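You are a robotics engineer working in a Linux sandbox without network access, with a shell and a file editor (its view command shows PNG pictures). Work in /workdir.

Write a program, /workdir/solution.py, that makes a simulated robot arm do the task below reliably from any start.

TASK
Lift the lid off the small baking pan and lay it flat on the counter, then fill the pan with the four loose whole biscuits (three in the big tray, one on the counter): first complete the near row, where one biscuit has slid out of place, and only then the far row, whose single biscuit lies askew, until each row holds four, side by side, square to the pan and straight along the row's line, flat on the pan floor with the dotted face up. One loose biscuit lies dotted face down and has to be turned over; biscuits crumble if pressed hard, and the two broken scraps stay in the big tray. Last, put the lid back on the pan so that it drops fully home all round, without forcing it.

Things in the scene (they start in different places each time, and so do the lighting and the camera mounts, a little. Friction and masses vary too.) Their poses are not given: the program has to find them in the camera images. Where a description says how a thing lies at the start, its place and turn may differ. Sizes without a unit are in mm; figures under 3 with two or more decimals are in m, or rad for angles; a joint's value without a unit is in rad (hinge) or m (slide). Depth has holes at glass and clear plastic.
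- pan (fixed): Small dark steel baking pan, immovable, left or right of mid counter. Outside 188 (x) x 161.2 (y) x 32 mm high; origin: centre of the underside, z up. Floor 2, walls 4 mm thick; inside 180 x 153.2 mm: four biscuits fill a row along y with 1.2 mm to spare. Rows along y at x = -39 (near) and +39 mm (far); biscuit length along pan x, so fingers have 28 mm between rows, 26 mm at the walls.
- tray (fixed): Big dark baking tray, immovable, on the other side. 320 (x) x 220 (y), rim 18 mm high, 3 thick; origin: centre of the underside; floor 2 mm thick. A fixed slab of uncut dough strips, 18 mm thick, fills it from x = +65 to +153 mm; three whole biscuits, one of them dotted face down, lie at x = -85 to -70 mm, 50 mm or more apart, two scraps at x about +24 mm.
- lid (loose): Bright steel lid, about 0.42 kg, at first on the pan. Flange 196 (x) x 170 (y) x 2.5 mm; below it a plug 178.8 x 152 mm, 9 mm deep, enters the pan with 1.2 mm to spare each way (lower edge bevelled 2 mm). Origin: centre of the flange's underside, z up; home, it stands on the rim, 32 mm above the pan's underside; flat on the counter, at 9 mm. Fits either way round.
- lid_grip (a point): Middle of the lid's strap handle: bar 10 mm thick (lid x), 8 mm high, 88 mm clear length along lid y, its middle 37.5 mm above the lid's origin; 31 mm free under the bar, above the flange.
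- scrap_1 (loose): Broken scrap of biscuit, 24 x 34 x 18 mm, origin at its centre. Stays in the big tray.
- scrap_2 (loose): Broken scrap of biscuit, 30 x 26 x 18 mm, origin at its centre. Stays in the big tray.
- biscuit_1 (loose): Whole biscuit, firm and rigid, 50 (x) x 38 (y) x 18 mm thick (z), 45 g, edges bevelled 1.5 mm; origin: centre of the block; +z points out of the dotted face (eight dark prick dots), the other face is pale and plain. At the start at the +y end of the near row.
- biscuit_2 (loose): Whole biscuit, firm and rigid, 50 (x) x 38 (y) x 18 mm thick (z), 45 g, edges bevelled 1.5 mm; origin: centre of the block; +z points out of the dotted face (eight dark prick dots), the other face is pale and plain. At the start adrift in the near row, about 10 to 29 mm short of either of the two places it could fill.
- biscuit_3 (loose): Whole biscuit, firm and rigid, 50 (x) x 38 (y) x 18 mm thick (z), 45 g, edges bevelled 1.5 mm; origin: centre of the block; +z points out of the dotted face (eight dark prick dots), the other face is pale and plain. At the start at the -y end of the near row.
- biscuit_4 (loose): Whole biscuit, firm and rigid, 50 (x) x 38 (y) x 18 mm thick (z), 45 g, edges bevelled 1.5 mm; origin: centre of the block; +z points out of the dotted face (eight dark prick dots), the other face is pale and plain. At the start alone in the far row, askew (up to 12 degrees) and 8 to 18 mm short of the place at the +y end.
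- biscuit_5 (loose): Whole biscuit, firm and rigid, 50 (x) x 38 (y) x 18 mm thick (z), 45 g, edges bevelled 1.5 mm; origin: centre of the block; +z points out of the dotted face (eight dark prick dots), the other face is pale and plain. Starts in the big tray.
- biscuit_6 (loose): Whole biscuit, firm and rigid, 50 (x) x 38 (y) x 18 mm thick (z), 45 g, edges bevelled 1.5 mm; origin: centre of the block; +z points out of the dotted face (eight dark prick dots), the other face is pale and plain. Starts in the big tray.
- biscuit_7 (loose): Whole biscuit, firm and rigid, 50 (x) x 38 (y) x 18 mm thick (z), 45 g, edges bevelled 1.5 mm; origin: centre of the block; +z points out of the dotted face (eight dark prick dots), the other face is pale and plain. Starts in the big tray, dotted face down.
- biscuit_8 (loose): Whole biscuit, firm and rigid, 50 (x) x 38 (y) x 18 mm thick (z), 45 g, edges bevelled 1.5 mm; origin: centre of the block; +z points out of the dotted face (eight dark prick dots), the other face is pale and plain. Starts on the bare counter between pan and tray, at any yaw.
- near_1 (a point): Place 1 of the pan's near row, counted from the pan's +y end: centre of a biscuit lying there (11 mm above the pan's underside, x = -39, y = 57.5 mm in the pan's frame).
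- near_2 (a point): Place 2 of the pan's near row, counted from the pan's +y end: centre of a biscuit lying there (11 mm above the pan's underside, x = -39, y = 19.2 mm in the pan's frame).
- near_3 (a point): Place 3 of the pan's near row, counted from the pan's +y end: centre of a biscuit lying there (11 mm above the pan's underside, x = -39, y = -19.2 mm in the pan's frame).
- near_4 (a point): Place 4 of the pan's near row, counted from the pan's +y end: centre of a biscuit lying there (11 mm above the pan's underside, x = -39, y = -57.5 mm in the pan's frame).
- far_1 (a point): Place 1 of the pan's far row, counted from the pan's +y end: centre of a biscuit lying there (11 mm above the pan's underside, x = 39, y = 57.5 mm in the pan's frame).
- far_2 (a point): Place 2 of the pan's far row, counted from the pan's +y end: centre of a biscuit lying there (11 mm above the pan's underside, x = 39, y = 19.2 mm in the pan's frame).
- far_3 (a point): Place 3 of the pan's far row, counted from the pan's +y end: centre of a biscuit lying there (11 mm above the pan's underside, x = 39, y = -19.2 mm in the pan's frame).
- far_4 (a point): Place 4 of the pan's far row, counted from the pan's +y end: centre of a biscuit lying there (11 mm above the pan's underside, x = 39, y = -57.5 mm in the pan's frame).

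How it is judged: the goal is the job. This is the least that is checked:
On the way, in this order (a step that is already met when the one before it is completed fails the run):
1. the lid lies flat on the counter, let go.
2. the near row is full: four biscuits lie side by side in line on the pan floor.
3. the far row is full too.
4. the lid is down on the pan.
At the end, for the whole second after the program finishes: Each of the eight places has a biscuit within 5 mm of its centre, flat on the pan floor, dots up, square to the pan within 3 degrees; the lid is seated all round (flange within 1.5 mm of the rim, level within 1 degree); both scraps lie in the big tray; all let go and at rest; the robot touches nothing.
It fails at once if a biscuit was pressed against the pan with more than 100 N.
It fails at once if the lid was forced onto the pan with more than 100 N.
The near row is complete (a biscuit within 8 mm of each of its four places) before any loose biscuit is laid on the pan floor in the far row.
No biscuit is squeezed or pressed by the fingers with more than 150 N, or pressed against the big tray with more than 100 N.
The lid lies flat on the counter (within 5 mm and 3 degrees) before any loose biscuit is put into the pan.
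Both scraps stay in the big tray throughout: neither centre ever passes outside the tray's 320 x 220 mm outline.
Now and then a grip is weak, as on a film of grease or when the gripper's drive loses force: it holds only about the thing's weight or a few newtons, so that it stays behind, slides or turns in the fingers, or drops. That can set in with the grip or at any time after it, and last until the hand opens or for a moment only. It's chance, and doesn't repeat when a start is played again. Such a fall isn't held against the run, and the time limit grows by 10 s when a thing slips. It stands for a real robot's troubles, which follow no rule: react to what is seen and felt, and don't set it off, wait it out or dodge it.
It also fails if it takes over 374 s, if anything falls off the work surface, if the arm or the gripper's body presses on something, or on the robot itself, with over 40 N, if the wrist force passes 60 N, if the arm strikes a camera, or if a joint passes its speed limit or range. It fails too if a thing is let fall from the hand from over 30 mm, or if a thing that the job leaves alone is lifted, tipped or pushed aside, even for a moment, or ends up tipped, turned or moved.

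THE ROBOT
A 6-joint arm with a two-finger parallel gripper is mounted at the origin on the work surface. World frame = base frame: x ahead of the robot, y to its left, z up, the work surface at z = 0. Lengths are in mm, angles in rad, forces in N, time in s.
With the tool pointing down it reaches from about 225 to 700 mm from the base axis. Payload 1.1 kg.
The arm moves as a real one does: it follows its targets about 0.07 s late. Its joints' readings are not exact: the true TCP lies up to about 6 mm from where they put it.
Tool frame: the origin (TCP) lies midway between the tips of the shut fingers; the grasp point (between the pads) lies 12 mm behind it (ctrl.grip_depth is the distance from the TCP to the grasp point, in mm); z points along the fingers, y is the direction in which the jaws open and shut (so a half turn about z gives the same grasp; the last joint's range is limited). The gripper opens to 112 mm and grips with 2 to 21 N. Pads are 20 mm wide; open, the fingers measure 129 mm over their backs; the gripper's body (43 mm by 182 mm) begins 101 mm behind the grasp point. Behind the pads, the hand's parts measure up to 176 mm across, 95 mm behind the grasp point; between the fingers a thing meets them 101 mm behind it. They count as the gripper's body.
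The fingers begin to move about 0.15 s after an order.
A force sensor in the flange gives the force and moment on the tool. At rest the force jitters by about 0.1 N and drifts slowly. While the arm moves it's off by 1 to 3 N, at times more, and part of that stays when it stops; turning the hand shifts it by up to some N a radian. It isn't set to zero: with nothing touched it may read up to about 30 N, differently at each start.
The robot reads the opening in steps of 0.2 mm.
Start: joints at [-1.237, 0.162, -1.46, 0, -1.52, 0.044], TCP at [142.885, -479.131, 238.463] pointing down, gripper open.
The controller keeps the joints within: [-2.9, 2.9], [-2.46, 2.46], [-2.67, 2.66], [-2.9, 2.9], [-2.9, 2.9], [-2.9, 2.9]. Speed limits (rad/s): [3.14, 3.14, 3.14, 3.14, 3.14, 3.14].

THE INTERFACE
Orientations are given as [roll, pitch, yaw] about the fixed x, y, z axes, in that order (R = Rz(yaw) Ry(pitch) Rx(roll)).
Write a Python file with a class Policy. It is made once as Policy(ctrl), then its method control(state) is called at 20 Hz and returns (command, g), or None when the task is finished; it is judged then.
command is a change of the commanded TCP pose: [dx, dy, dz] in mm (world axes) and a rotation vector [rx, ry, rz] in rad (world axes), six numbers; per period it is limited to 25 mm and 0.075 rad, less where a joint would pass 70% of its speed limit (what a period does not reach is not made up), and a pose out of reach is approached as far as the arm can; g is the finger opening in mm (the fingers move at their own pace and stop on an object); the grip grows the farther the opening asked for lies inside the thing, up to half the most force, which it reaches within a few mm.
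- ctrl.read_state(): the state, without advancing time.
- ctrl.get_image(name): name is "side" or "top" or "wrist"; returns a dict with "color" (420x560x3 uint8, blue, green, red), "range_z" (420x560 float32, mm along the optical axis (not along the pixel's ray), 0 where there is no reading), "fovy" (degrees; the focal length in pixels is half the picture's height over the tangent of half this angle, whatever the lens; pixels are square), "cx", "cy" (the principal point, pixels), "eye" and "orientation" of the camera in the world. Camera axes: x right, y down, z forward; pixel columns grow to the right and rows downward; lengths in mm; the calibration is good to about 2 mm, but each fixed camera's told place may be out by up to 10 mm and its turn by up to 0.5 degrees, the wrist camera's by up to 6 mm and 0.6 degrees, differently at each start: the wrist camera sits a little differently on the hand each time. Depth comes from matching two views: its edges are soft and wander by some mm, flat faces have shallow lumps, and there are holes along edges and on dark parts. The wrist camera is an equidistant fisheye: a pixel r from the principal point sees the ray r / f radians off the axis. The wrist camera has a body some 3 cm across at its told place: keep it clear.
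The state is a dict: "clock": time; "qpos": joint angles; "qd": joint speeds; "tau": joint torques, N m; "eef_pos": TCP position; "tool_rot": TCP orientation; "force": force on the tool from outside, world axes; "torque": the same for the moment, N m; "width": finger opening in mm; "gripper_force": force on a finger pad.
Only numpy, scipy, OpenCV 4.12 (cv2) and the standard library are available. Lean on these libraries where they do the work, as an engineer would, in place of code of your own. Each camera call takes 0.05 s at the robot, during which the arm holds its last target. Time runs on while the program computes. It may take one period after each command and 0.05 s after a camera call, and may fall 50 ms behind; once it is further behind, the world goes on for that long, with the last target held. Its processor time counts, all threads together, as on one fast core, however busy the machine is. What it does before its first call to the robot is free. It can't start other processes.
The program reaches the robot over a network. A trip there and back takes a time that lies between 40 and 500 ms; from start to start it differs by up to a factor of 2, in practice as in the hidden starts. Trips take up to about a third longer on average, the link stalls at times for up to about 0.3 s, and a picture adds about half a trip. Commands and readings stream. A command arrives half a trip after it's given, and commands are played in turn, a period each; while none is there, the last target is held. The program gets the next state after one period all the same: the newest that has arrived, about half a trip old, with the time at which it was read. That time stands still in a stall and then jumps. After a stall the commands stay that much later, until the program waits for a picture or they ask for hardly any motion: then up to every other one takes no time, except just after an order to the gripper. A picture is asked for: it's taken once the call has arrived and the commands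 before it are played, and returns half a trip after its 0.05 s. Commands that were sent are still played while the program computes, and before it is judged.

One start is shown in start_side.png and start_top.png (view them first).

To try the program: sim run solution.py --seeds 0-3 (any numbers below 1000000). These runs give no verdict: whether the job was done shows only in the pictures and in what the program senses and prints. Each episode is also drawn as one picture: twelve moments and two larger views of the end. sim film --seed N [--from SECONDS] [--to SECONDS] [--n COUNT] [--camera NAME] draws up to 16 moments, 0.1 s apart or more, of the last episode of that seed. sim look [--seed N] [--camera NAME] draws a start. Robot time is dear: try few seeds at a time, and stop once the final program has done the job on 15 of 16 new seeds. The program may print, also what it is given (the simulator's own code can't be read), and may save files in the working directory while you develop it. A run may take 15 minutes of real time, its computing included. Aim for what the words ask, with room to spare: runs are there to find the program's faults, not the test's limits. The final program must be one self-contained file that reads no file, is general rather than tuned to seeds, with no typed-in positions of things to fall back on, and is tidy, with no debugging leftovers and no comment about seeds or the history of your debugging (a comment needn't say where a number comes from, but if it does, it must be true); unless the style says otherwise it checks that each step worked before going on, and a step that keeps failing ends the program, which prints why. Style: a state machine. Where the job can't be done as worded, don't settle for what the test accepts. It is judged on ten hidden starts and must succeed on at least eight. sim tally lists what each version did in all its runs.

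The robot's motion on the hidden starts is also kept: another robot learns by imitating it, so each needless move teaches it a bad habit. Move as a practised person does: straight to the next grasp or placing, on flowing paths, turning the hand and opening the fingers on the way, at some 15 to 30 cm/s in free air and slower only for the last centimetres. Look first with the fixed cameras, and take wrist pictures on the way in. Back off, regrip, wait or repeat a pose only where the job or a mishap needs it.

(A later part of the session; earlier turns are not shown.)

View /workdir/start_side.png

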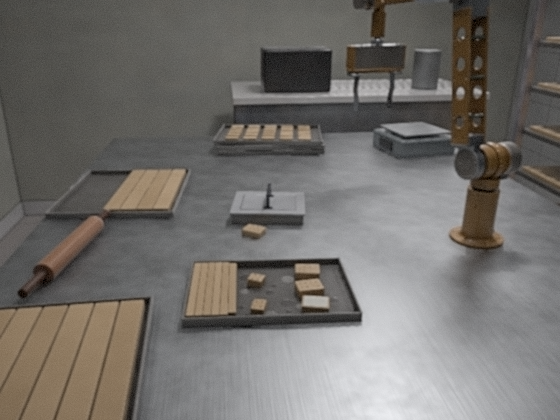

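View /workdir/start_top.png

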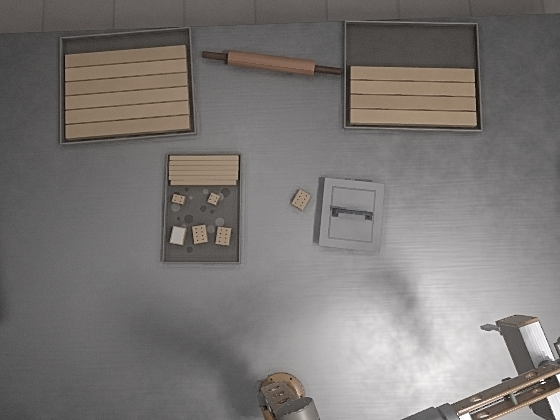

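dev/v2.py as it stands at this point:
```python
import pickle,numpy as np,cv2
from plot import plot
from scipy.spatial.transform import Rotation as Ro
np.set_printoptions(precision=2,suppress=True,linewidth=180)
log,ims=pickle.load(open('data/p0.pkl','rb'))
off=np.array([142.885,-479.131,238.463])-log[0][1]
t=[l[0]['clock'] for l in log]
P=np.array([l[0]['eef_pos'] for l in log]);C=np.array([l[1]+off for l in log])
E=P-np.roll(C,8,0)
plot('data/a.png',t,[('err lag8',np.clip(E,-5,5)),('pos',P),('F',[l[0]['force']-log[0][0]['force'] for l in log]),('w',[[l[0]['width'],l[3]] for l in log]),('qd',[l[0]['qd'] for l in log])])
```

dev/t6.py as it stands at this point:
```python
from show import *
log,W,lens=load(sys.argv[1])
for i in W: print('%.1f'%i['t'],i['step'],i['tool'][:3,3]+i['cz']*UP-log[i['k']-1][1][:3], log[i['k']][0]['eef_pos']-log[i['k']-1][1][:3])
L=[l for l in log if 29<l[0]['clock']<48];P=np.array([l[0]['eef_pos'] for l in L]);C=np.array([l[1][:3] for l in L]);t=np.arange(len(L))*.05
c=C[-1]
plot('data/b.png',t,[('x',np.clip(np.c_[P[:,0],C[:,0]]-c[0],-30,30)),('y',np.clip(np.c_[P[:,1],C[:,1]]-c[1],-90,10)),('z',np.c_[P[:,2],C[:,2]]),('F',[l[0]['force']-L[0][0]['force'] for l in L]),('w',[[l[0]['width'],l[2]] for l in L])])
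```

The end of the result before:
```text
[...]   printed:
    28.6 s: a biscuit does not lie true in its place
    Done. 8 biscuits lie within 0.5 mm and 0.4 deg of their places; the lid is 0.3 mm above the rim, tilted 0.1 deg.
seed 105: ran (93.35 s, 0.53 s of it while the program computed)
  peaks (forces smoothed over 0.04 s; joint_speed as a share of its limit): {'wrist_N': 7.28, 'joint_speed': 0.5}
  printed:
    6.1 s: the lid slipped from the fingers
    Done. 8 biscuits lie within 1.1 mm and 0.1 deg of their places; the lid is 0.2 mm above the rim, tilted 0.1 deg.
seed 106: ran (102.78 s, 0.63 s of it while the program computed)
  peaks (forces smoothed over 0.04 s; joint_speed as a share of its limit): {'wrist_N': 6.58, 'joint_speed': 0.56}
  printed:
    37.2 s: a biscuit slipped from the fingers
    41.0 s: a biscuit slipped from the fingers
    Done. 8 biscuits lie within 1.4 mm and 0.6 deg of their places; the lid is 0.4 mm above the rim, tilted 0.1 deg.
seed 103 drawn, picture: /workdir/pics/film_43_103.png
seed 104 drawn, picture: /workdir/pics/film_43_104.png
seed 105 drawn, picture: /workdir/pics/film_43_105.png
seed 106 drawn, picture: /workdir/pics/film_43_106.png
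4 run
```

```bash
cd /workdir && sim film --seed 104 --from 25.5 --to 31 --n 12 --camera wrist; sim film --seed 106 --from 34.5 --to 46 --n 16 --camera wrist; ls -t pics | head -3
```

View /workdir/pics/film_43_106.png

```text
picture: /workdir/pics/part_1_104.png
picture: /workdir/pics/part_2_106.png
part_2_106.png
part_1_104.png
film_43_106.png
```

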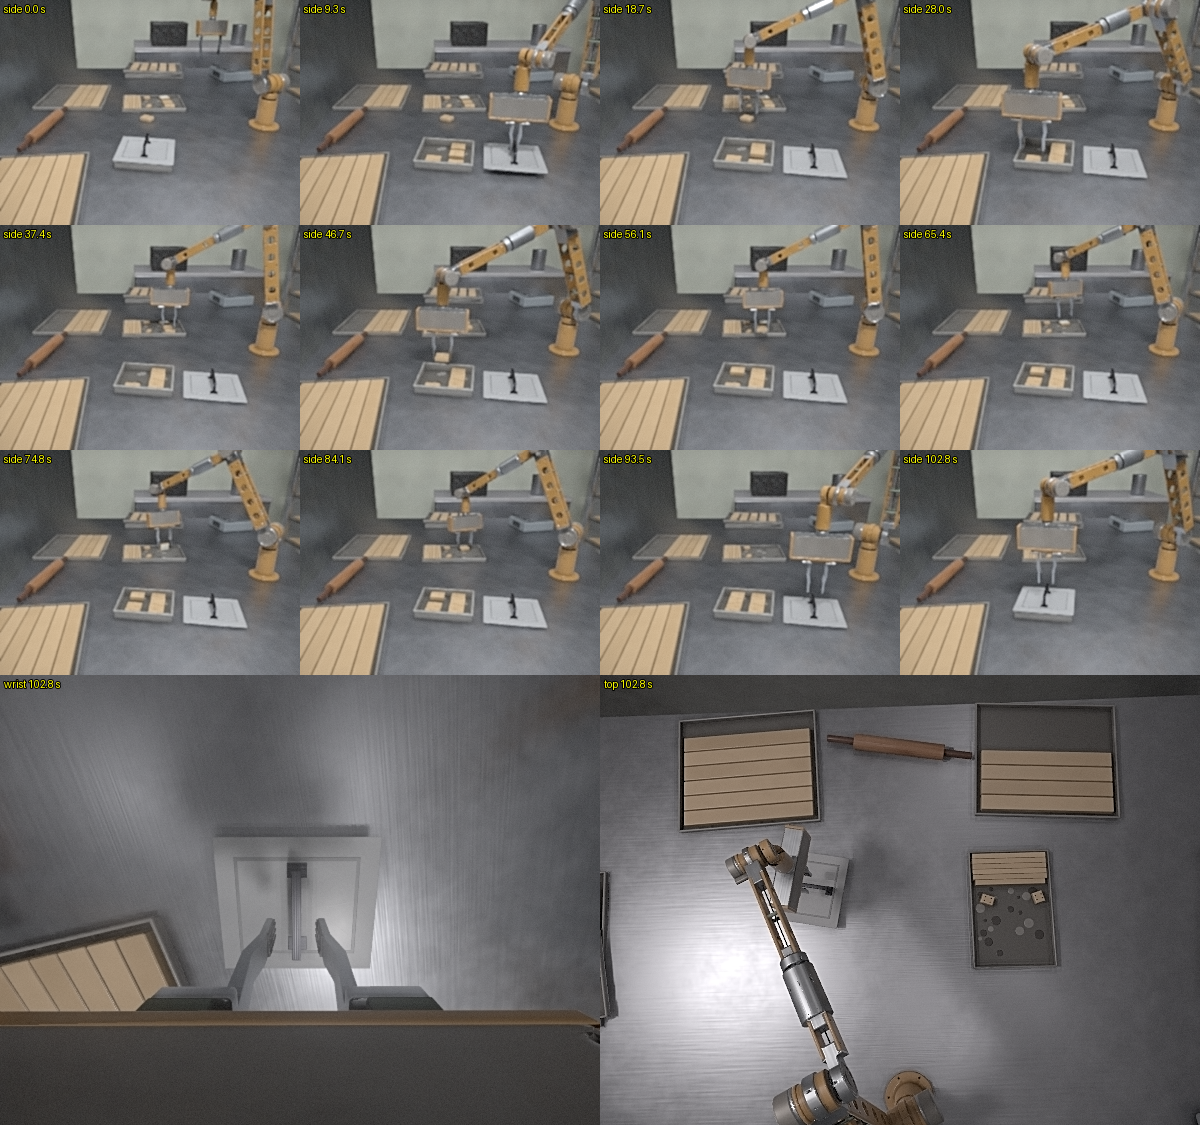

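View /workdir/pics/part_2_106.png

View /workdir/pics/part_1_104.png

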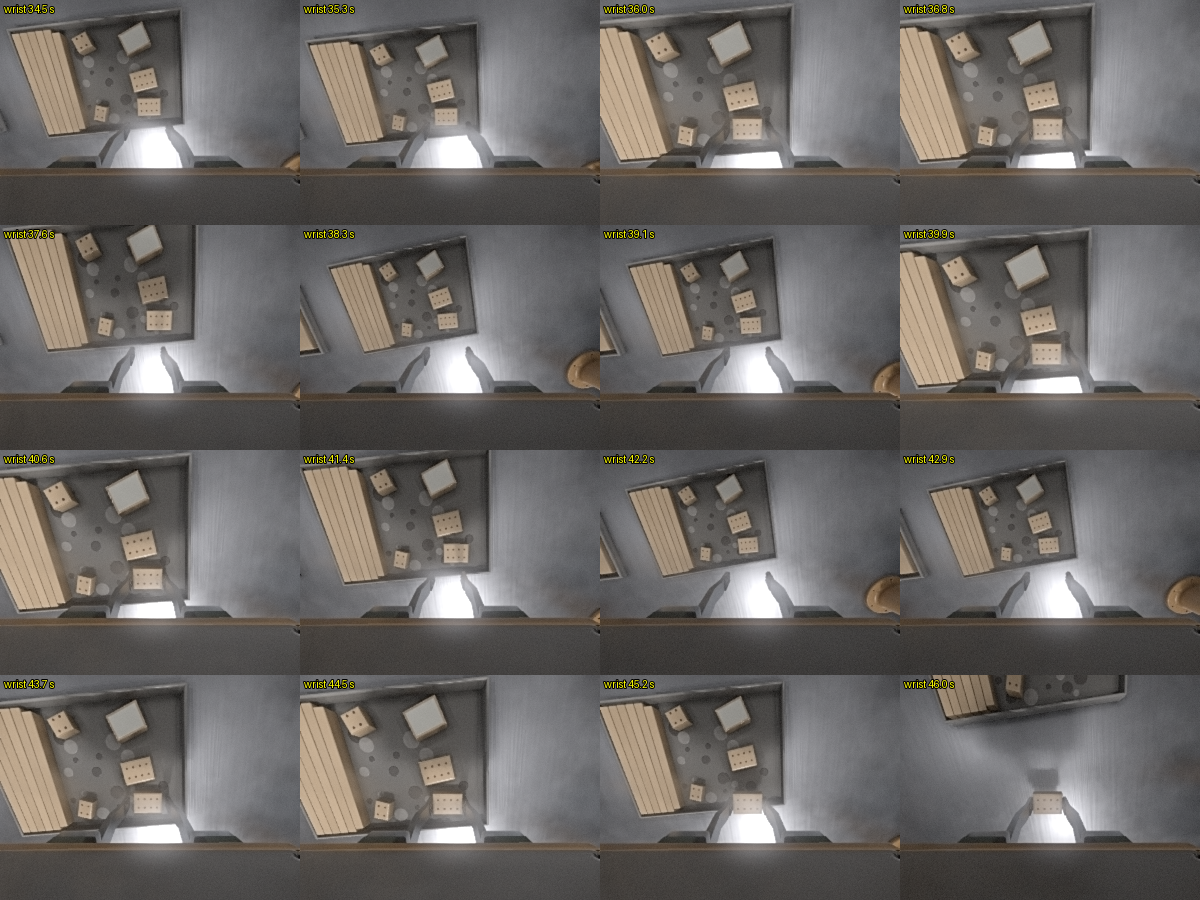

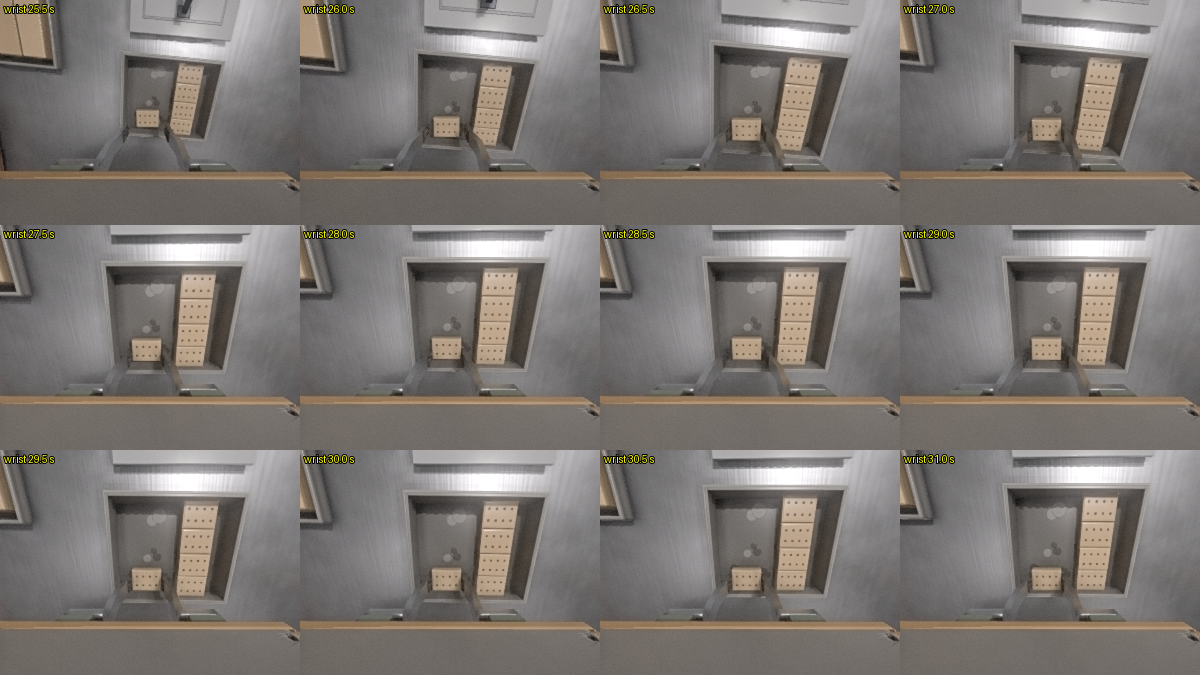

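```bash
cd /workdir && sim run solution.py --seeds 107-110 2>&1 | tail -40
```

```text
seed 107: ran (90.07 s, 0.72 s of it while the program computed)
  peaks (forces smoothed over 0.04 s; joint_speed as a share of its limit): {'wrist_N': 5.89, 'joint_speed': 0.52}
  printed:
    14.5 s: a biscuit does not lie true in its place
    46.6 s: a biscuit slipped from the fingers
    Done. 8 biscuits lie within 0.6 mm and 0.8 deg of their places; the lid is 0.3 mm above the rim, tilted 0.1 deg.
seed 108: ran (85.68 s, 0.49 s of it while the program computed)
  peaks (forces smoothed over 0.04 s; joint_speed as a share of its limit): {'wrist_N': 6.05, 'joint_speed': 0.52}
  printed:
    Done. 8 biscuits lie within 0.5 mm and 1.0 deg of their places; the lid is 0.4 mm above the rim, tilted 0.1 deg.
seed 109: ran (82.43 s, 0.46 s of it while the program computed)
  peaks (forces smoothed over 0.04 s; joint_speed as a share of its limit): {'wrist_N': 7.34, 'joint_speed': 0.53}
  printed:
    Done. 8 biscuits lie within 1.1 mm and 0.3 deg of their places; the lid is 0.4 mm above the rim, tilted 0.1 deg.
seed 110: ran (82.26 s, 0.61 s of it while the program computed)
  peaks (forces smoothed over 0.04 s; joint_speed as a share of its limit): {'wrist_N': 6.84, 'joint_speed': 0.42}
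  printed:
    32.1 s: a biscuit slipped from the fingers
    Done. 8 biscuits lie within 0.6 mm and 0.2 deg of their places; the lid is 0.4 mm above the rim, tilted 0.1 deg.
seed 107 drawn, picture: /workdir/pics/film_47_107.png
seed 108 drawn, picture: /workdir/pics/film_47_108.png
seed 109 drawn, picture: /workdir/pics/film_47_109.png
seed 110 drawn, picture: /workdir/pics/film_47_110.png
4 run
```

```bash
cd /workdir && sim film --seed 107 --from 12.2 --to 17.2 --n 12 --camera wrist; sim film --seed 110 --from 29.5 --to 36 --n 12 --camera wrist
```

```text
picture: /workdir/pics/part_3_107.png
picture: /workdir/pics/part_4_110.png
```

View /workdir/pics/part_3_107.png

View /workdir/pics/part_4_110.png

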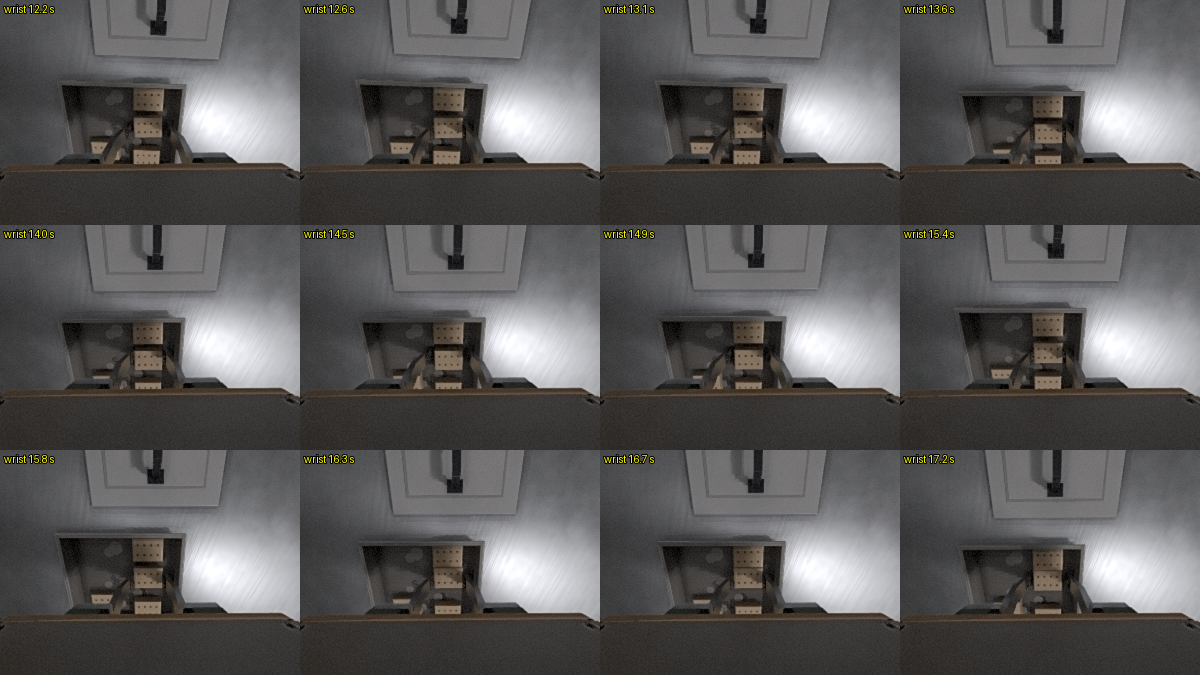

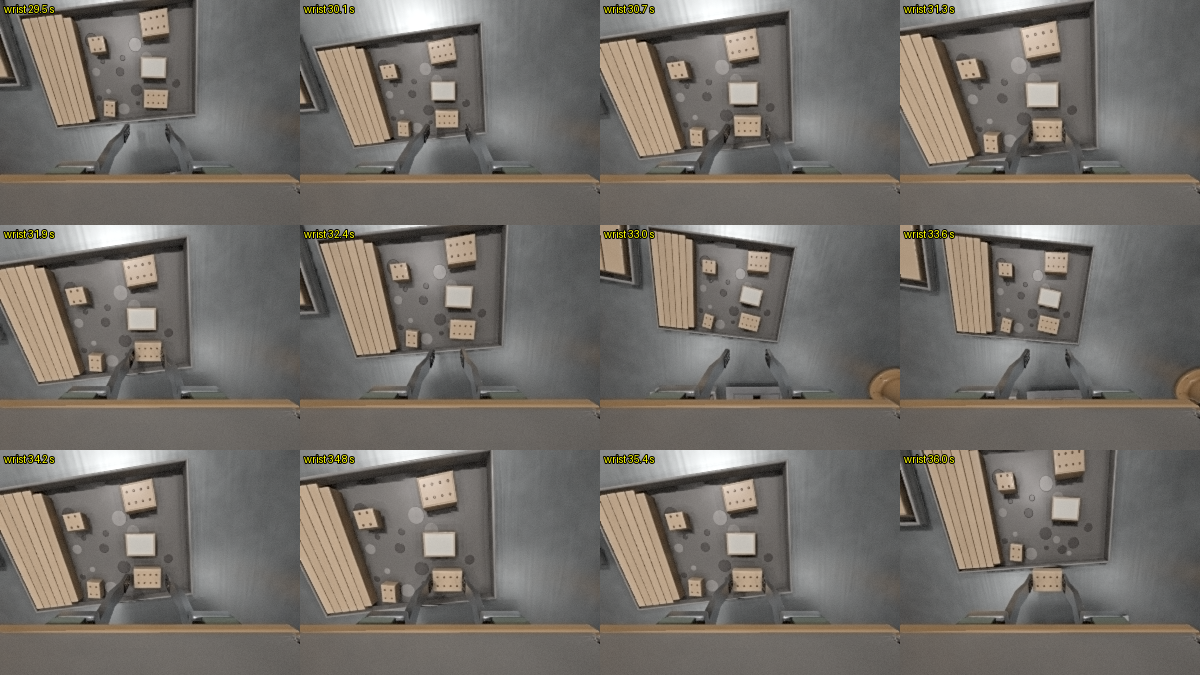

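```bash
cd /workdir && sim run solution.py --seeds 111-114 2>&1 | tail -40
```

```text
seed 111: ran (83.73 s, 0.56 s of it while the program computed)
  peaks (forces smoothed over 0.04 s; joint_speed as a share of its limit): {'wrist_N': 6.31, 'joint_speed': 0.5}
  printed:
    31.1 s: a biscuit slipped from the fingers
    Done. 8 biscuits lie within 1.1 mm and 0.7 deg of their places; the lid is 0.4 mm above the rim, tilted 0.1 deg.
seed 112: ran (89.67 s, 0.78 s of it while the program computed)
  peaks (forces smoothed over 0.04 s; joint_speed as a share of its limit): {'wrist_N': 5.91, 'joint_speed': 0.5}
  printed:
    Done. 8 biscuits lie within 1.0 mm and 0.1 deg of their places; the lid is 0.4 mm above the rim, tilted 0.1 deg.
seed 113: ran (82.29 s, 0.54 s of it while the program computed)
  peaks (forces smoothed over 0.04 s; joint_speed as a share of its limit): {'wrist_N': 6.29, 'joint_speed': 0.47}
  printed:
    14.3 s: a biscuit does not lie true in its place
    Done. 8 biscuits lie within 1.0 mm and 0.4 deg of their places; the lid is 0.4 mm above the rim, tilted 0.1 deg.
seed 114: ran (84.61 s, 0.51 s of it while the program computed)
  peaks (forces smoothed over 0.04 s; joint_speed as a share of its limit): {'wrist_N': 5.49, 'joint_speed': 0.49}
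  printed:
    Done. 8 biscuits lie within 0.6 mm and 0.5 deg of their places; the lid is 0.4 mm above the rim, tilted 0.1 deg.
seed 111 drawn, picture: /workdir/pics/film_51_111.png
seed 112 drawn, picture: /workdir/pics/film_51_112.png
seed 113 drawn, picture: /workdir/pics/film_51_113.png
seed 114 drawn, picture: /workdir/pics/film_51_114.png
4 run
```

```bash
cd /workdir && sim film --seed 113 --from 12 --to 17 --n 12 --camera wrist; sim run solution.py --seeds 115-118 2>&1 | tail -40
```

```text
picture: /workdir/pics/part_5_113.png
seed 115: ran (81.17 s, 0.59 s of it while the program computed)
  peaks (forces smoothed over 0.04 s; joint_speed as a share of its limit): {'wrist_N': 6.58, 'joint_speed': 0.54}
  printed:
    Done. 8 biscuits lie within 0.9 mm and 0.5 deg of their places; the lid is 0.4 mm above the rim, tilted 0.1 deg.
seed 116: ran (80.75 s, 0.4 s of it while the program computed)
  peaks (forces smoothed over 0.04 s; joint_speed as a share of its limit): {'wrist_N': 7.55, 'joint_speed': 0.52}
  printed:
    Done. 8 biscuits lie within 0.4 mm and 0.4 deg of their places; the lid is 0.3 mm above the rim, tilted 0.1 deg.
seed 117: ran (91.67 s, 0.43 s of it while the program computed)
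  peaks (forces smoothed over 0.04 s; joint_speed as a share of its limit): {'wrist_N': 6.34, 'joint_speed': 0.52}
  printed:
    6.0 s: the lid slipped from the fingers
    10.2 s: the lid slipped from the fingers
    Done. 8 biscuits lie within 0.7 mm and 0.2 deg of their places; the lid is 0.4 mm above the rim, tilted 0.1 deg.
seed 118: ran (94.93 s, 0.77 s of it while the program computed)
  peaks (forces smoothed over 0.04 s; joint_speed as a share of its limit): {'wrist_N': 5.96, 'joint_speed': 0.52}
  printed:
    7.3 s: the lid slipped from the fingers
    11.4 s: the lid slipped from the fingers
    Done. 8 biscuits lie within 1.0 mm and 0.4 deg of their places; the lid is 0.1 mm above the rim, tilted 0.1 deg.
seed 115 drawn, picture: /workdir/pics/film_55_115.png
seed 116 drawn, picture: /workdir/pics/film_55_116.png
seed 117 drawn, picture: /workdir/pics/film_55_117.png
seed 118 drawn, picture: /workdir/pics/film_55_118.png
4 run
```

```bash
cd /workdir && sim film --seed 117 --from 4.6 --to 14.5 --n 16 --camera side; sim film --seed 118 --from 5.8 --to 16 --n 16 --camera wrist; python3 - <<'EOF'
import pickle,glob,os,numpy as np
for f in sorted(glob.glob('data/run_*.pkl'),key=os.path.getmtime)[-10:]:
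    log,ims,m=pickle.load(open(f,'rb'))
    for st in('park_lid','close_pan','insert'):
        a=np.array([(l[0]['gripper_force'],l[0]['width'],l[2]) for l in log if l[3]==st])
        if len(a):print(f,st,np.round(a[:4,0],1),np.round(np.median(a,0),1),end=' | ')
    print()
EOF
```

View /workdir/pics/part_5_113.png

```text
picture: /workdir/pics/part_6_117.png
picture: /workdir/pics/part_7_118.png
data/run_32.pkl park_lid [10.5 10.5 10.5 10.5] [10.5  9.9  6. ] | data/run_32.pkl close_pan [10.5 10.5 10.5 10.5] [10.5  9.9  6. ] | data/run_32.pkl insert [10.5 10.5 10.5 10.5] [10.5 49.9 46. ] | 
data/run_34.pkl park_lid [10.5 10.5 10.5 10.5] [10.5  9.9  6. ] | data/run_34.pkl close_pan [10.5 10.5 10.5 10.5] [10.5  9.9  6. ] | data/run_34.pkl insert [10.5 10.5 10.5 10.5] [10.5 49.9 46. ] | 
data/run_97.pkl park_lid [10.5 10.5 10.5 10.5] [10.5  9.9  6. ] | data/run_97.pkl close_pan [10.5 10.5 10.5 10.5] [10.5  9.9  6. ] | data/run_97.pkl insert [10.5 10.5 10.5 10.5] [10.5 49.9 46. ] | 
data/run_80.pkl park_lid [10.5 10.5 10.5 10.5] [10.5  9.9  6. ] | data/run_80.pkl close_pan [10.5 10.5 10.5 10.5] [10.5  9.9  6. ] | data/run_80.pkl insert [10.5 10.5 10.5 10.5] [10.5 49.9 46. ] | 
data/run_162.pkl park_lid [10.5 10.5 10.5 10.5] [10.5  9.9  6. ] | data/run_162.pkl close_pan [10.5 10.5 10.5 10.5] [10.5  9.9  6. ] | data/run_162.pkl insert [10.5 10.5 10.5 10.5] [10.5 49.9 46. ] | 
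data/run_69.pkl park_lid [10.5 10.5 10.5 10.5] [10.5  9.9  6. ] | data/run_69.pkl close_pan [10.5 10.5 10.5 10.5] [10.5  9.9  6. ] | data/run_69.pkl insert [10.5 10.5 10.5 10.5] [10.5 49.9 46. ] | 
data/run_27.pkl park_lid [10.5 10.5 10.5 10.5] [10.5  9.9  6. ] | data/run_27.pkl close_pan [10.5 10.5 10.5 10.5] [10.5  9.9  6. ] | data/run_27.pkl insert [10.5 10.5 10.5 10.5] [10.5 49.9 46. ] | 
data/run_71.pkl park_lid [10.5 10.5 10.5 10.5] [10.5  9.9  6. ] | data/run_71.pkl close_pan [10.5 10.5 10.5 10.5] [10.5  9.9  6. ] | data/run_71.pkl insert [10.5 10.5 10.5 10.5] [10.5 49.9 46. ] | 
data/run_138.pkl park_lid [10.5 10.5 10.5 10.5] [10.5  9.9  6. ] | data/run_138.pkl close_pan [10.5 10.5 10.5 10.5] [10.5  9.9  6. ] | data/run_138.pkl insert [10.5 10.5 10.5 10.5] [10.5 49.9 46. ] | 
data/run_53.pkl park_lid [10.5 10.5 10.5 10.5] [10.5  9.9  6. ] | data/run_53.pkl close_pan [10.5 10.5 10.5 10.5] [10.5  9.9  6. ] | data/run_53.pkl insert [10.5 10.5 10.5  8. ] [10.5 49.9 46. ] |
```

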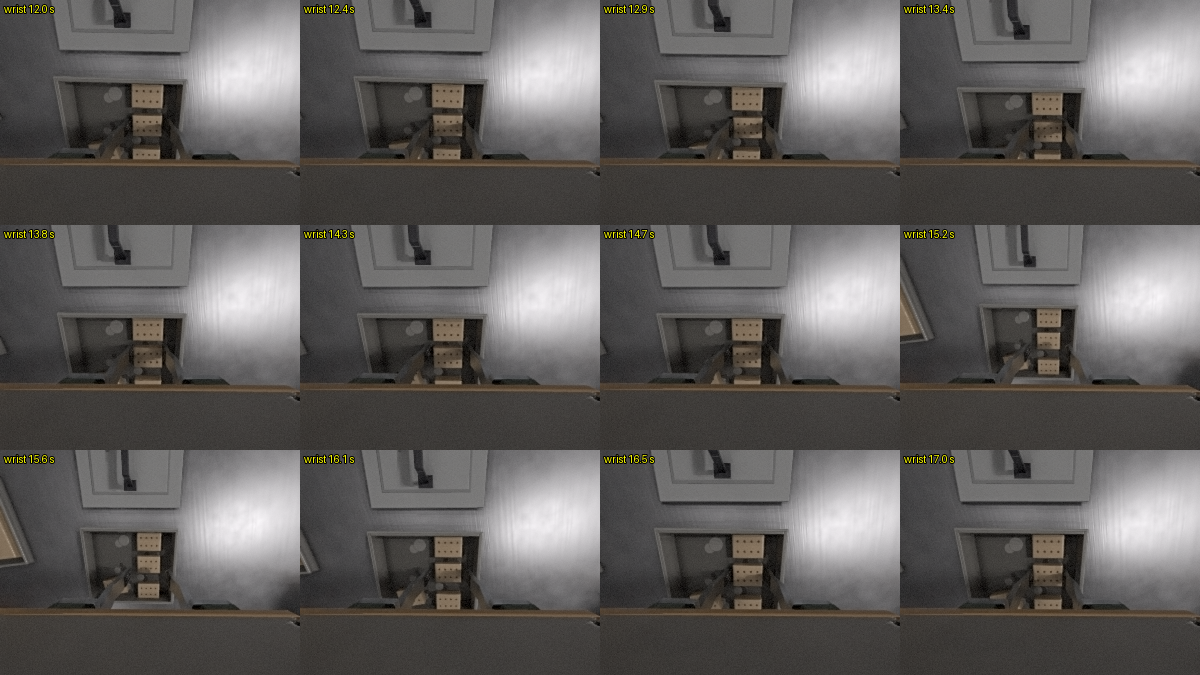

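View /workdir/pics/part_6_117.png

View /workdir/pics/part_7_118.png

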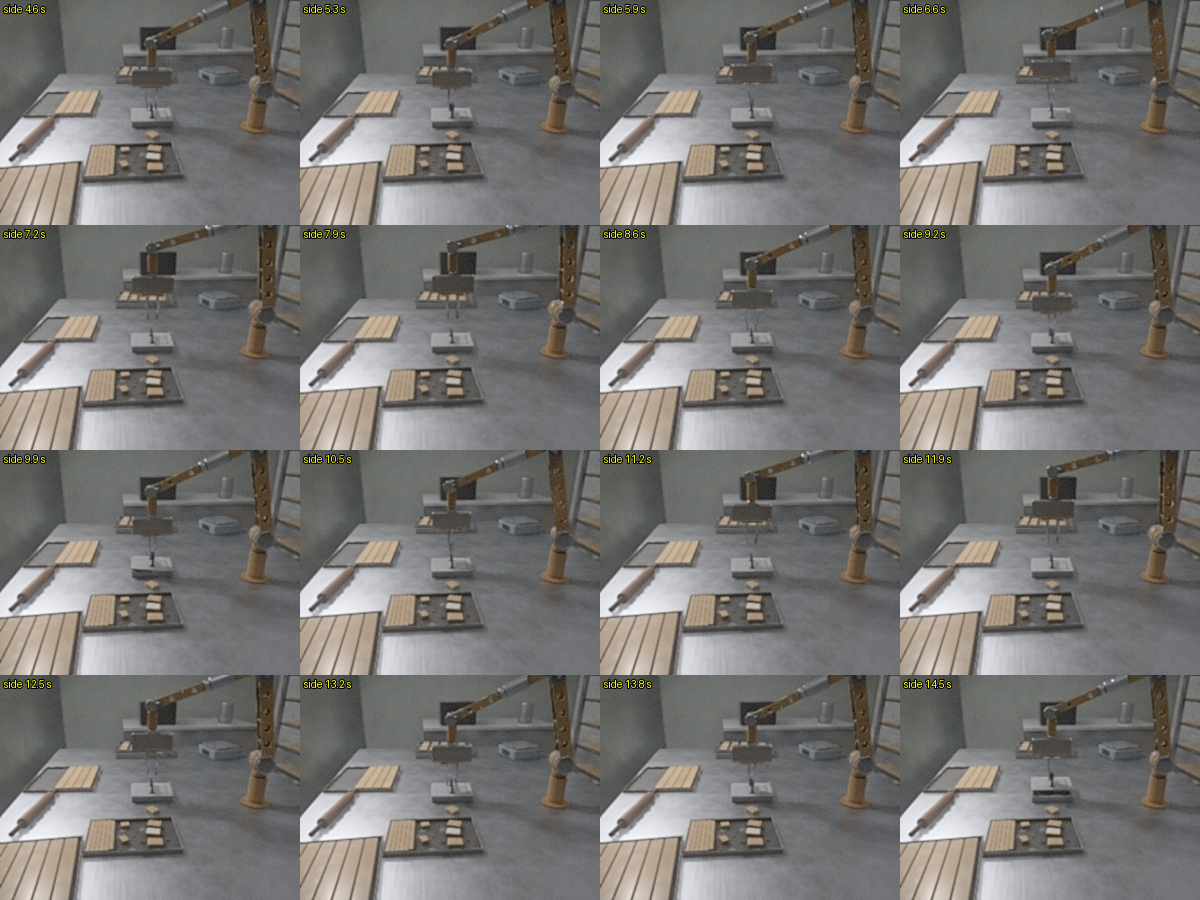

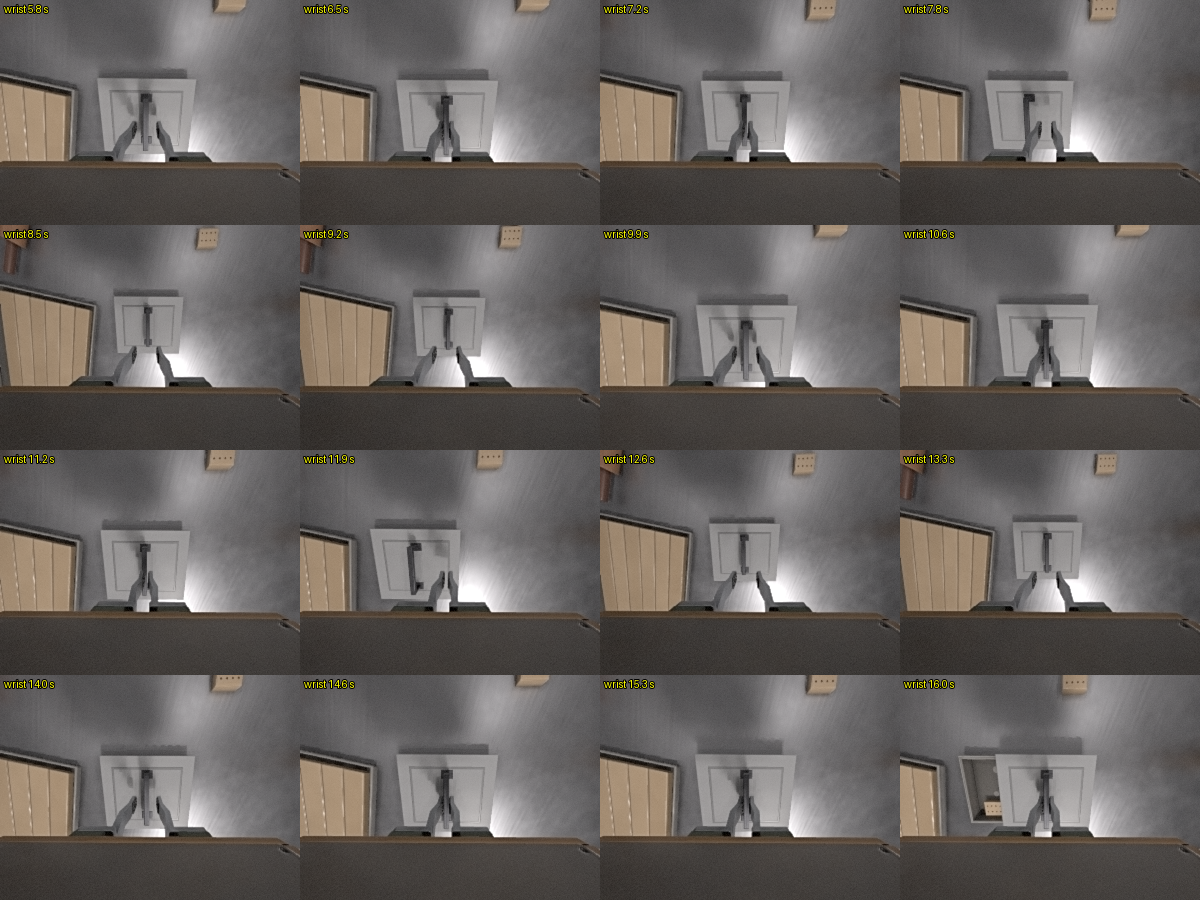

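```bash
cd /workdir && python3 - <<'EOF'
import subprocess,glob,cv2,numpy as np
T={103:90.02,104:86.24,105:93.35,106:102.78,107:90.07,108:85.68,109:82.43,110:82.26,111:83.73,112:89.67,113:82.29,114:84.61,115:81.17,116:80.75,117:91.67,118:94.93}
A=[];B=[]
for s,t in T.items():
    I=cv2.imread(sorted(glob.glob(f'pics/film_*_{s}.png'))[-1])[675:,600:]
    I=cv2.resize(I[120:380,60:540],(400,217));cv2.putText(I,str(s),(5,20),0,.7,(0,255,255),2);A.append(I)
    o=subprocess.run(f'sim film --seed {s} --from {t-7.5:.1f} --to {t-7.3:.1f} --n 1 --camera wrist',shell=True,capture_output=True,text=True).stdout
    J=cv2.imread(o.split()[-1]);print(s,J.shape);B.append(J)
cv2.imwrite('data/a.png',np.vstack([np.hstack(A[i:i+4]) for i in range(0,16,4)]))
import pickle;pickle.dump(B,open('data/B.pkl','wb'))
B=[cv2.resize(b,(400,300)) for b in B]
cv2.imwrite('data/b.png',np.vstack([np.hstack(B[i:i+4]) for i in range(0,16,4)]))
EOF
sim tally | tail -30
```

```text
103 (450, 1200, 3)
104 (450, 1200, 3)
105 (450, 1200, 3)
106 (450, 1200, 3)
107 (450, 1200, 3)
108 (450, 1200, 3)
109 (450, 1200, 3)
110 (450, 1200, 3)
111 (450, 1200, 3)
112 (450, 1200, 3)
113 (450, 1200, 3)
114 (450, 1200, 3)
115 (450, 1200, 3)
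116 (450, 1200, 3)
117 (450, 1200, 3)
118 (450, 1200, 3)
versions 1-1: 1 runs
version 2, dev/p1.py: 8 runs, on seeds 1-8; peak wrist force 0 N, highest fall 0 mm
version 3, dev/p2.py: 1 runs, on seeds 0; peak wrist force 13 N, highest fall 0 mm
version 4, dev/run.py: 1 runs, on seeds 0; peak wrist force 6 N, highest fall 0 mm
version 5, dev/run.py: 3 runs, on seeds 1-3; peak wrist force 19 N, highest fall 0 mm
version 6, dev/run.py: 4 runs, on seeds 1-4; peak wrist force 10 N, highest fall 0 mm
version 7, dev/run.py: 2 runs, on seeds 5-6; peak wrist force 16 N, highest fall 31 mm
version 8, dev/run.py: 4 runs, on seeds 7-10; peak wrist force 16 N, highest fall 32 mm
version 9, dev/run.py: 5 runs, on seeds 7,11-14; peak wrist force 27 N, highest fall 27 mm
version 10, dev/run.py: 4 runs, on seeds 15-18; peak wrist force 8 N, highest fall 27 mm
version 11, dev/run.py: 3 runs, on seeds 16,19-20; peak wrist force 20 N, highest fall 39 mm
version 12, solution.py: 3 runs, on seeds 100-102; peak wrist force 8 N, highest fall 0 mm
version 13, solution.py as it stands: 16 runs, on seeds 103-118; peak wrist force 8 N, highest fall 1 mm
```

```bash
cd /workdir && python3 - <<'EOF'
import pickle,cv2,numpy as np
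B=pickle.load(open('data/B.pkl','rb'))
O=[]
for s,b in zip(range(103,119),B):
    b=cv2.resize(b[:,:600],(400,300));cv2.putText(b,str(s),(5,290),0,.7,(0,255,255),2);O.append(b)
cv2.imwrite('data/b.png',np.vstack([np.hstack(O[i:i+4]) for i in range(0,16,4)]))
EOF
```

View /workdir/data/a.png

View /workdir/data/b.png

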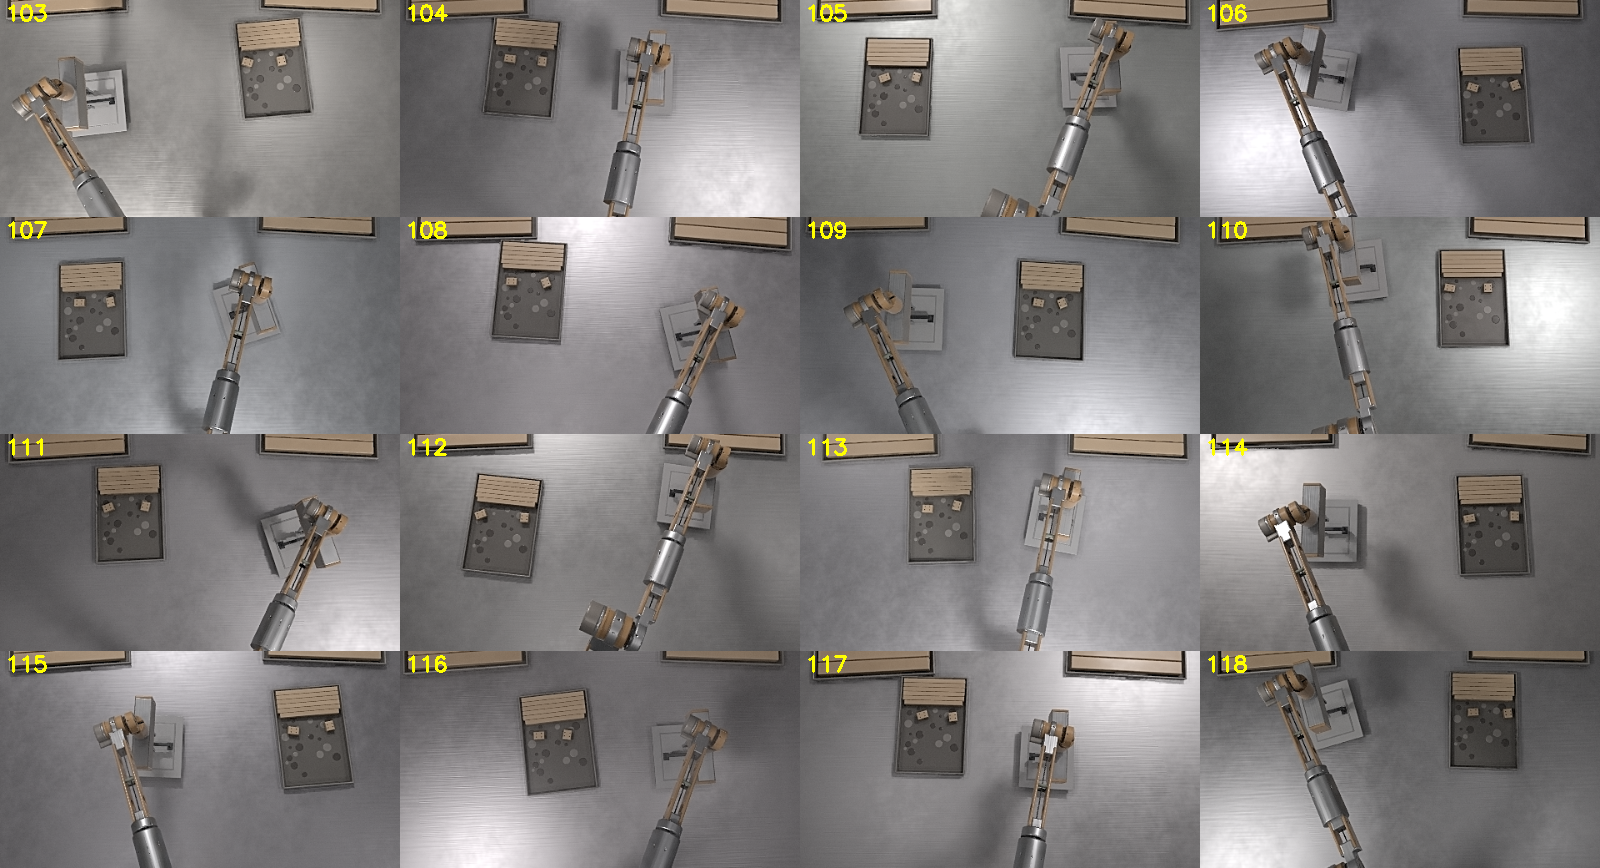

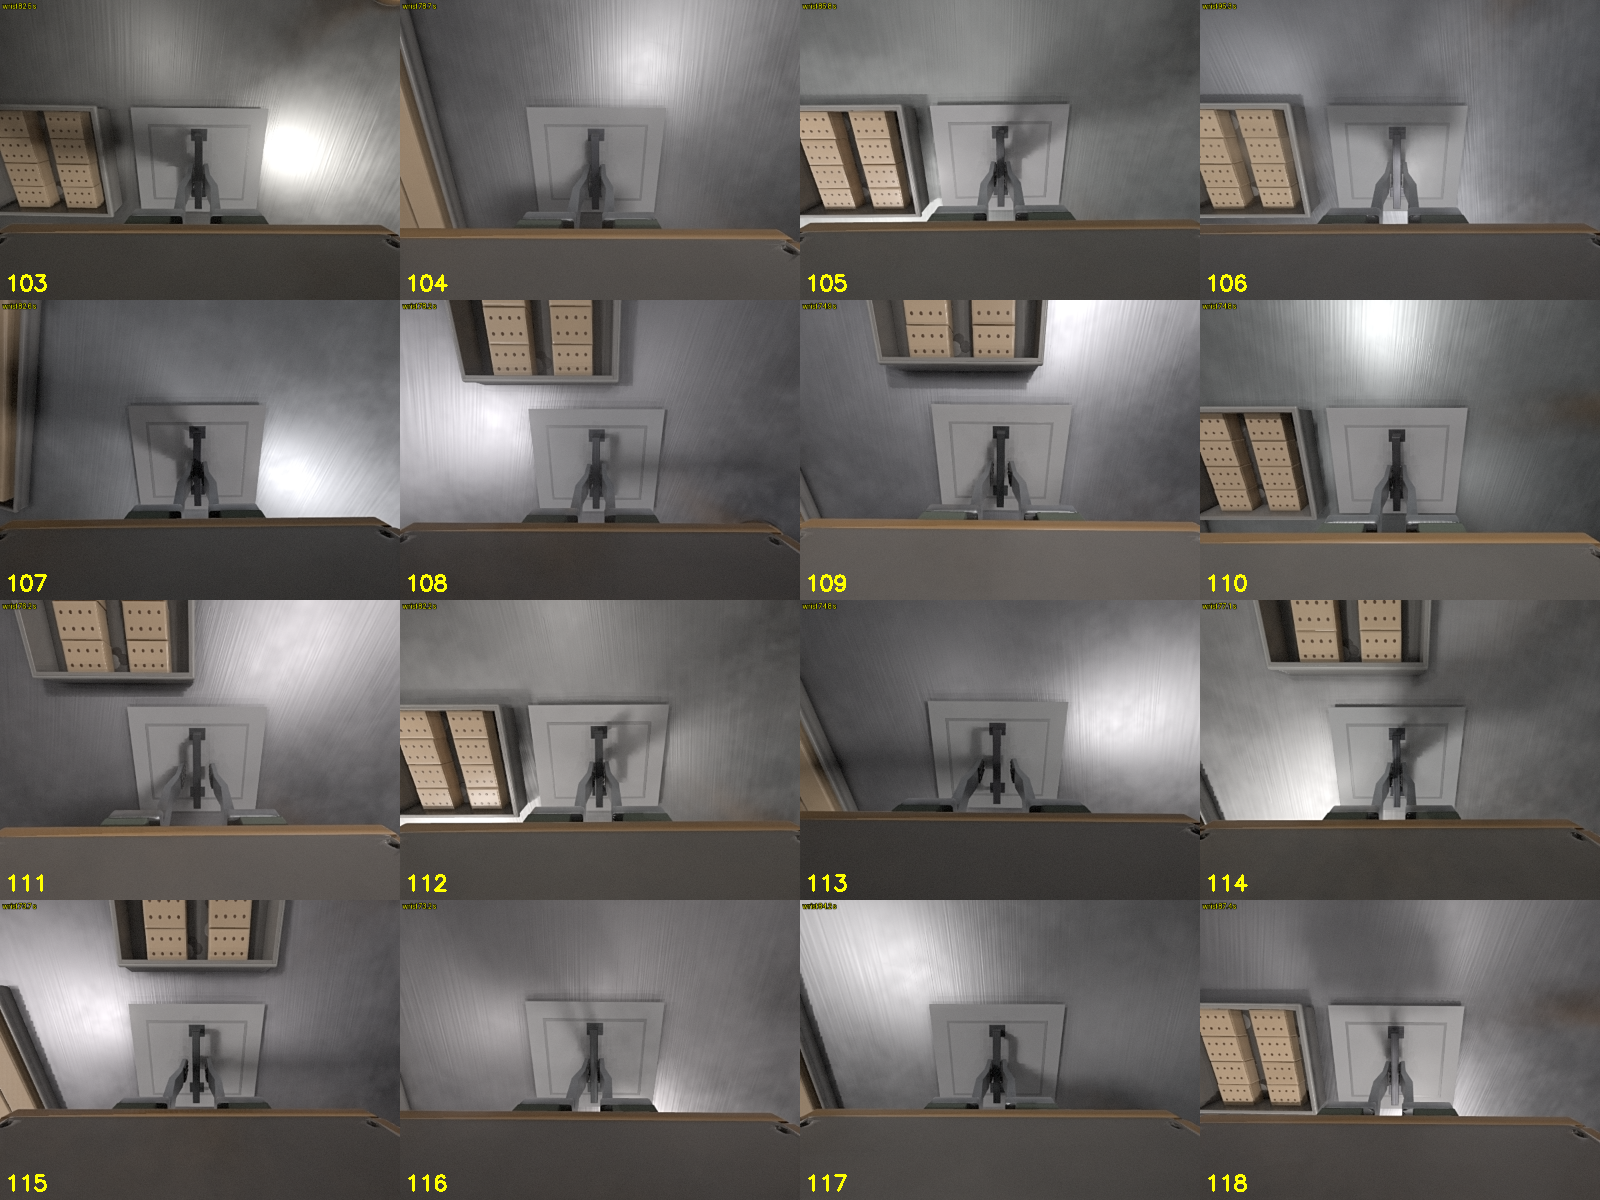

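```bash
cd /workdir && python3 - <<'EOF'
import subprocess,cv2,numpy as np
T={104:86.24,107:90.07,108:85.68,109:82.43,111:83.73,113:82.29,114:84.61,115:81.17,116:80.75,117:91.67}
O=[]
for s,t in T.items():
    o=subprocess.run(f'sim film --seed {s} --from {t-7.5:.1f} --to {t-7.3:.1f} --n 1 --camera top',shell=True,capture_output=True,text=True).stdout
    J=cv2.imread(o.split()[-1])[120:380,60:540].copy();cv2.putText(J,str(s),(5,250),0,.7,(0,255,255),2);O.append(J)
O+=[O[0]*0]*2
cv2.imwrite('data/b.png',np.vstack([np.hstack(O[i:i+3]) for i in range(0,12,3)]))
EOF
grep -niE "seed|debug|open\(|pickle" solution.py; awk 'length>120' solution.py | wc -l
```

View /workdir/data/b.png

```text
0
```

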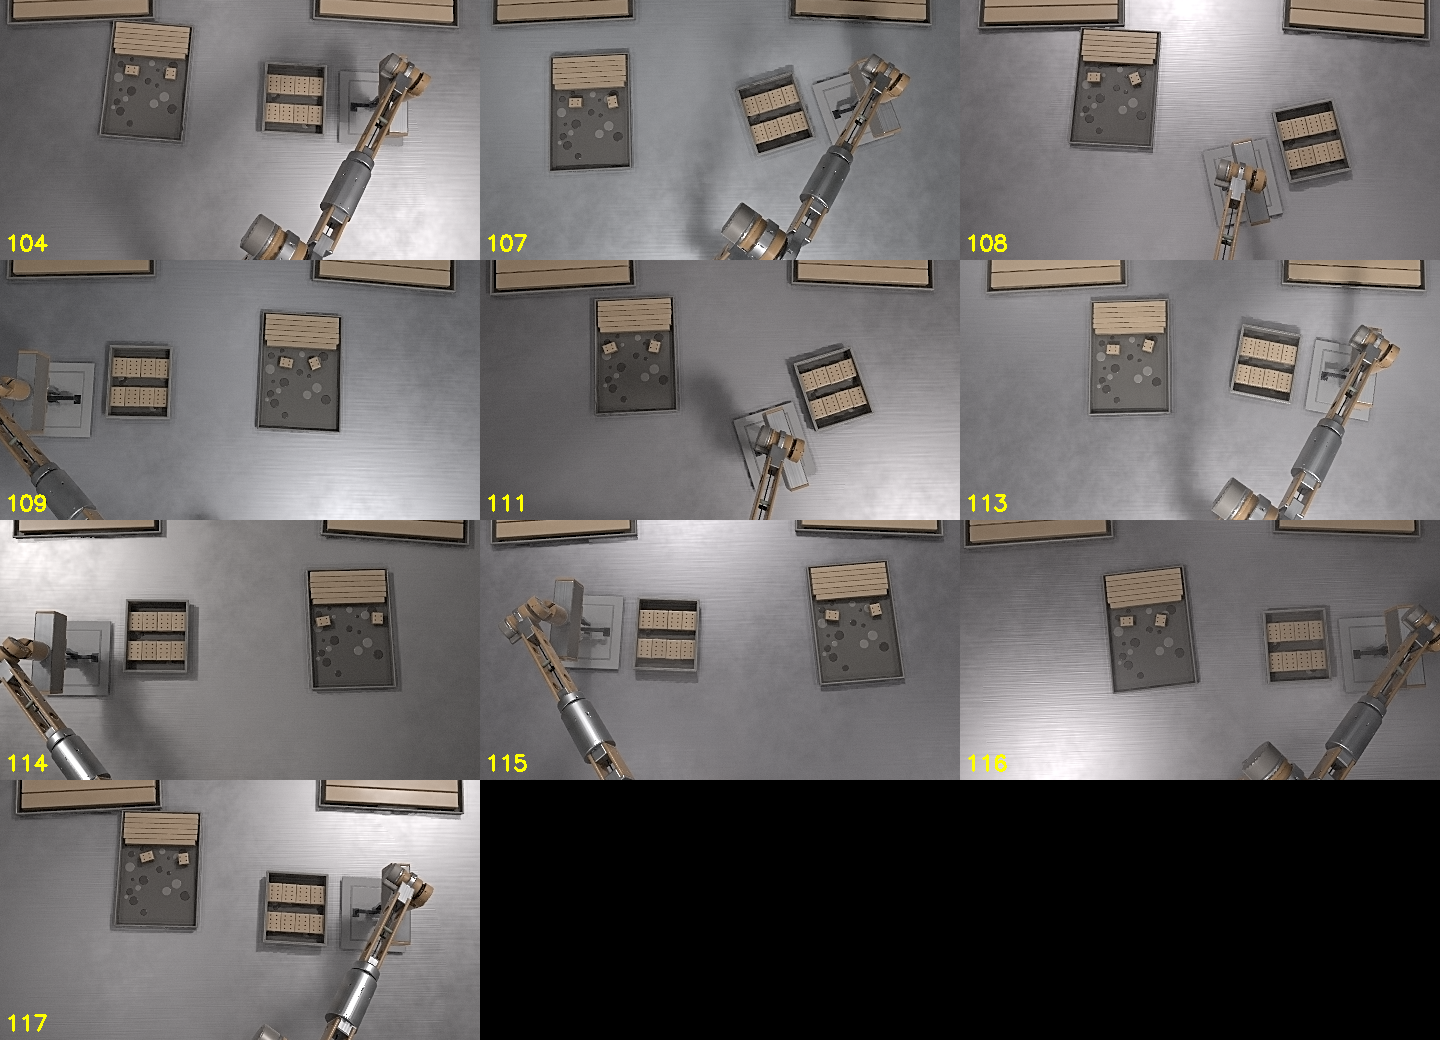

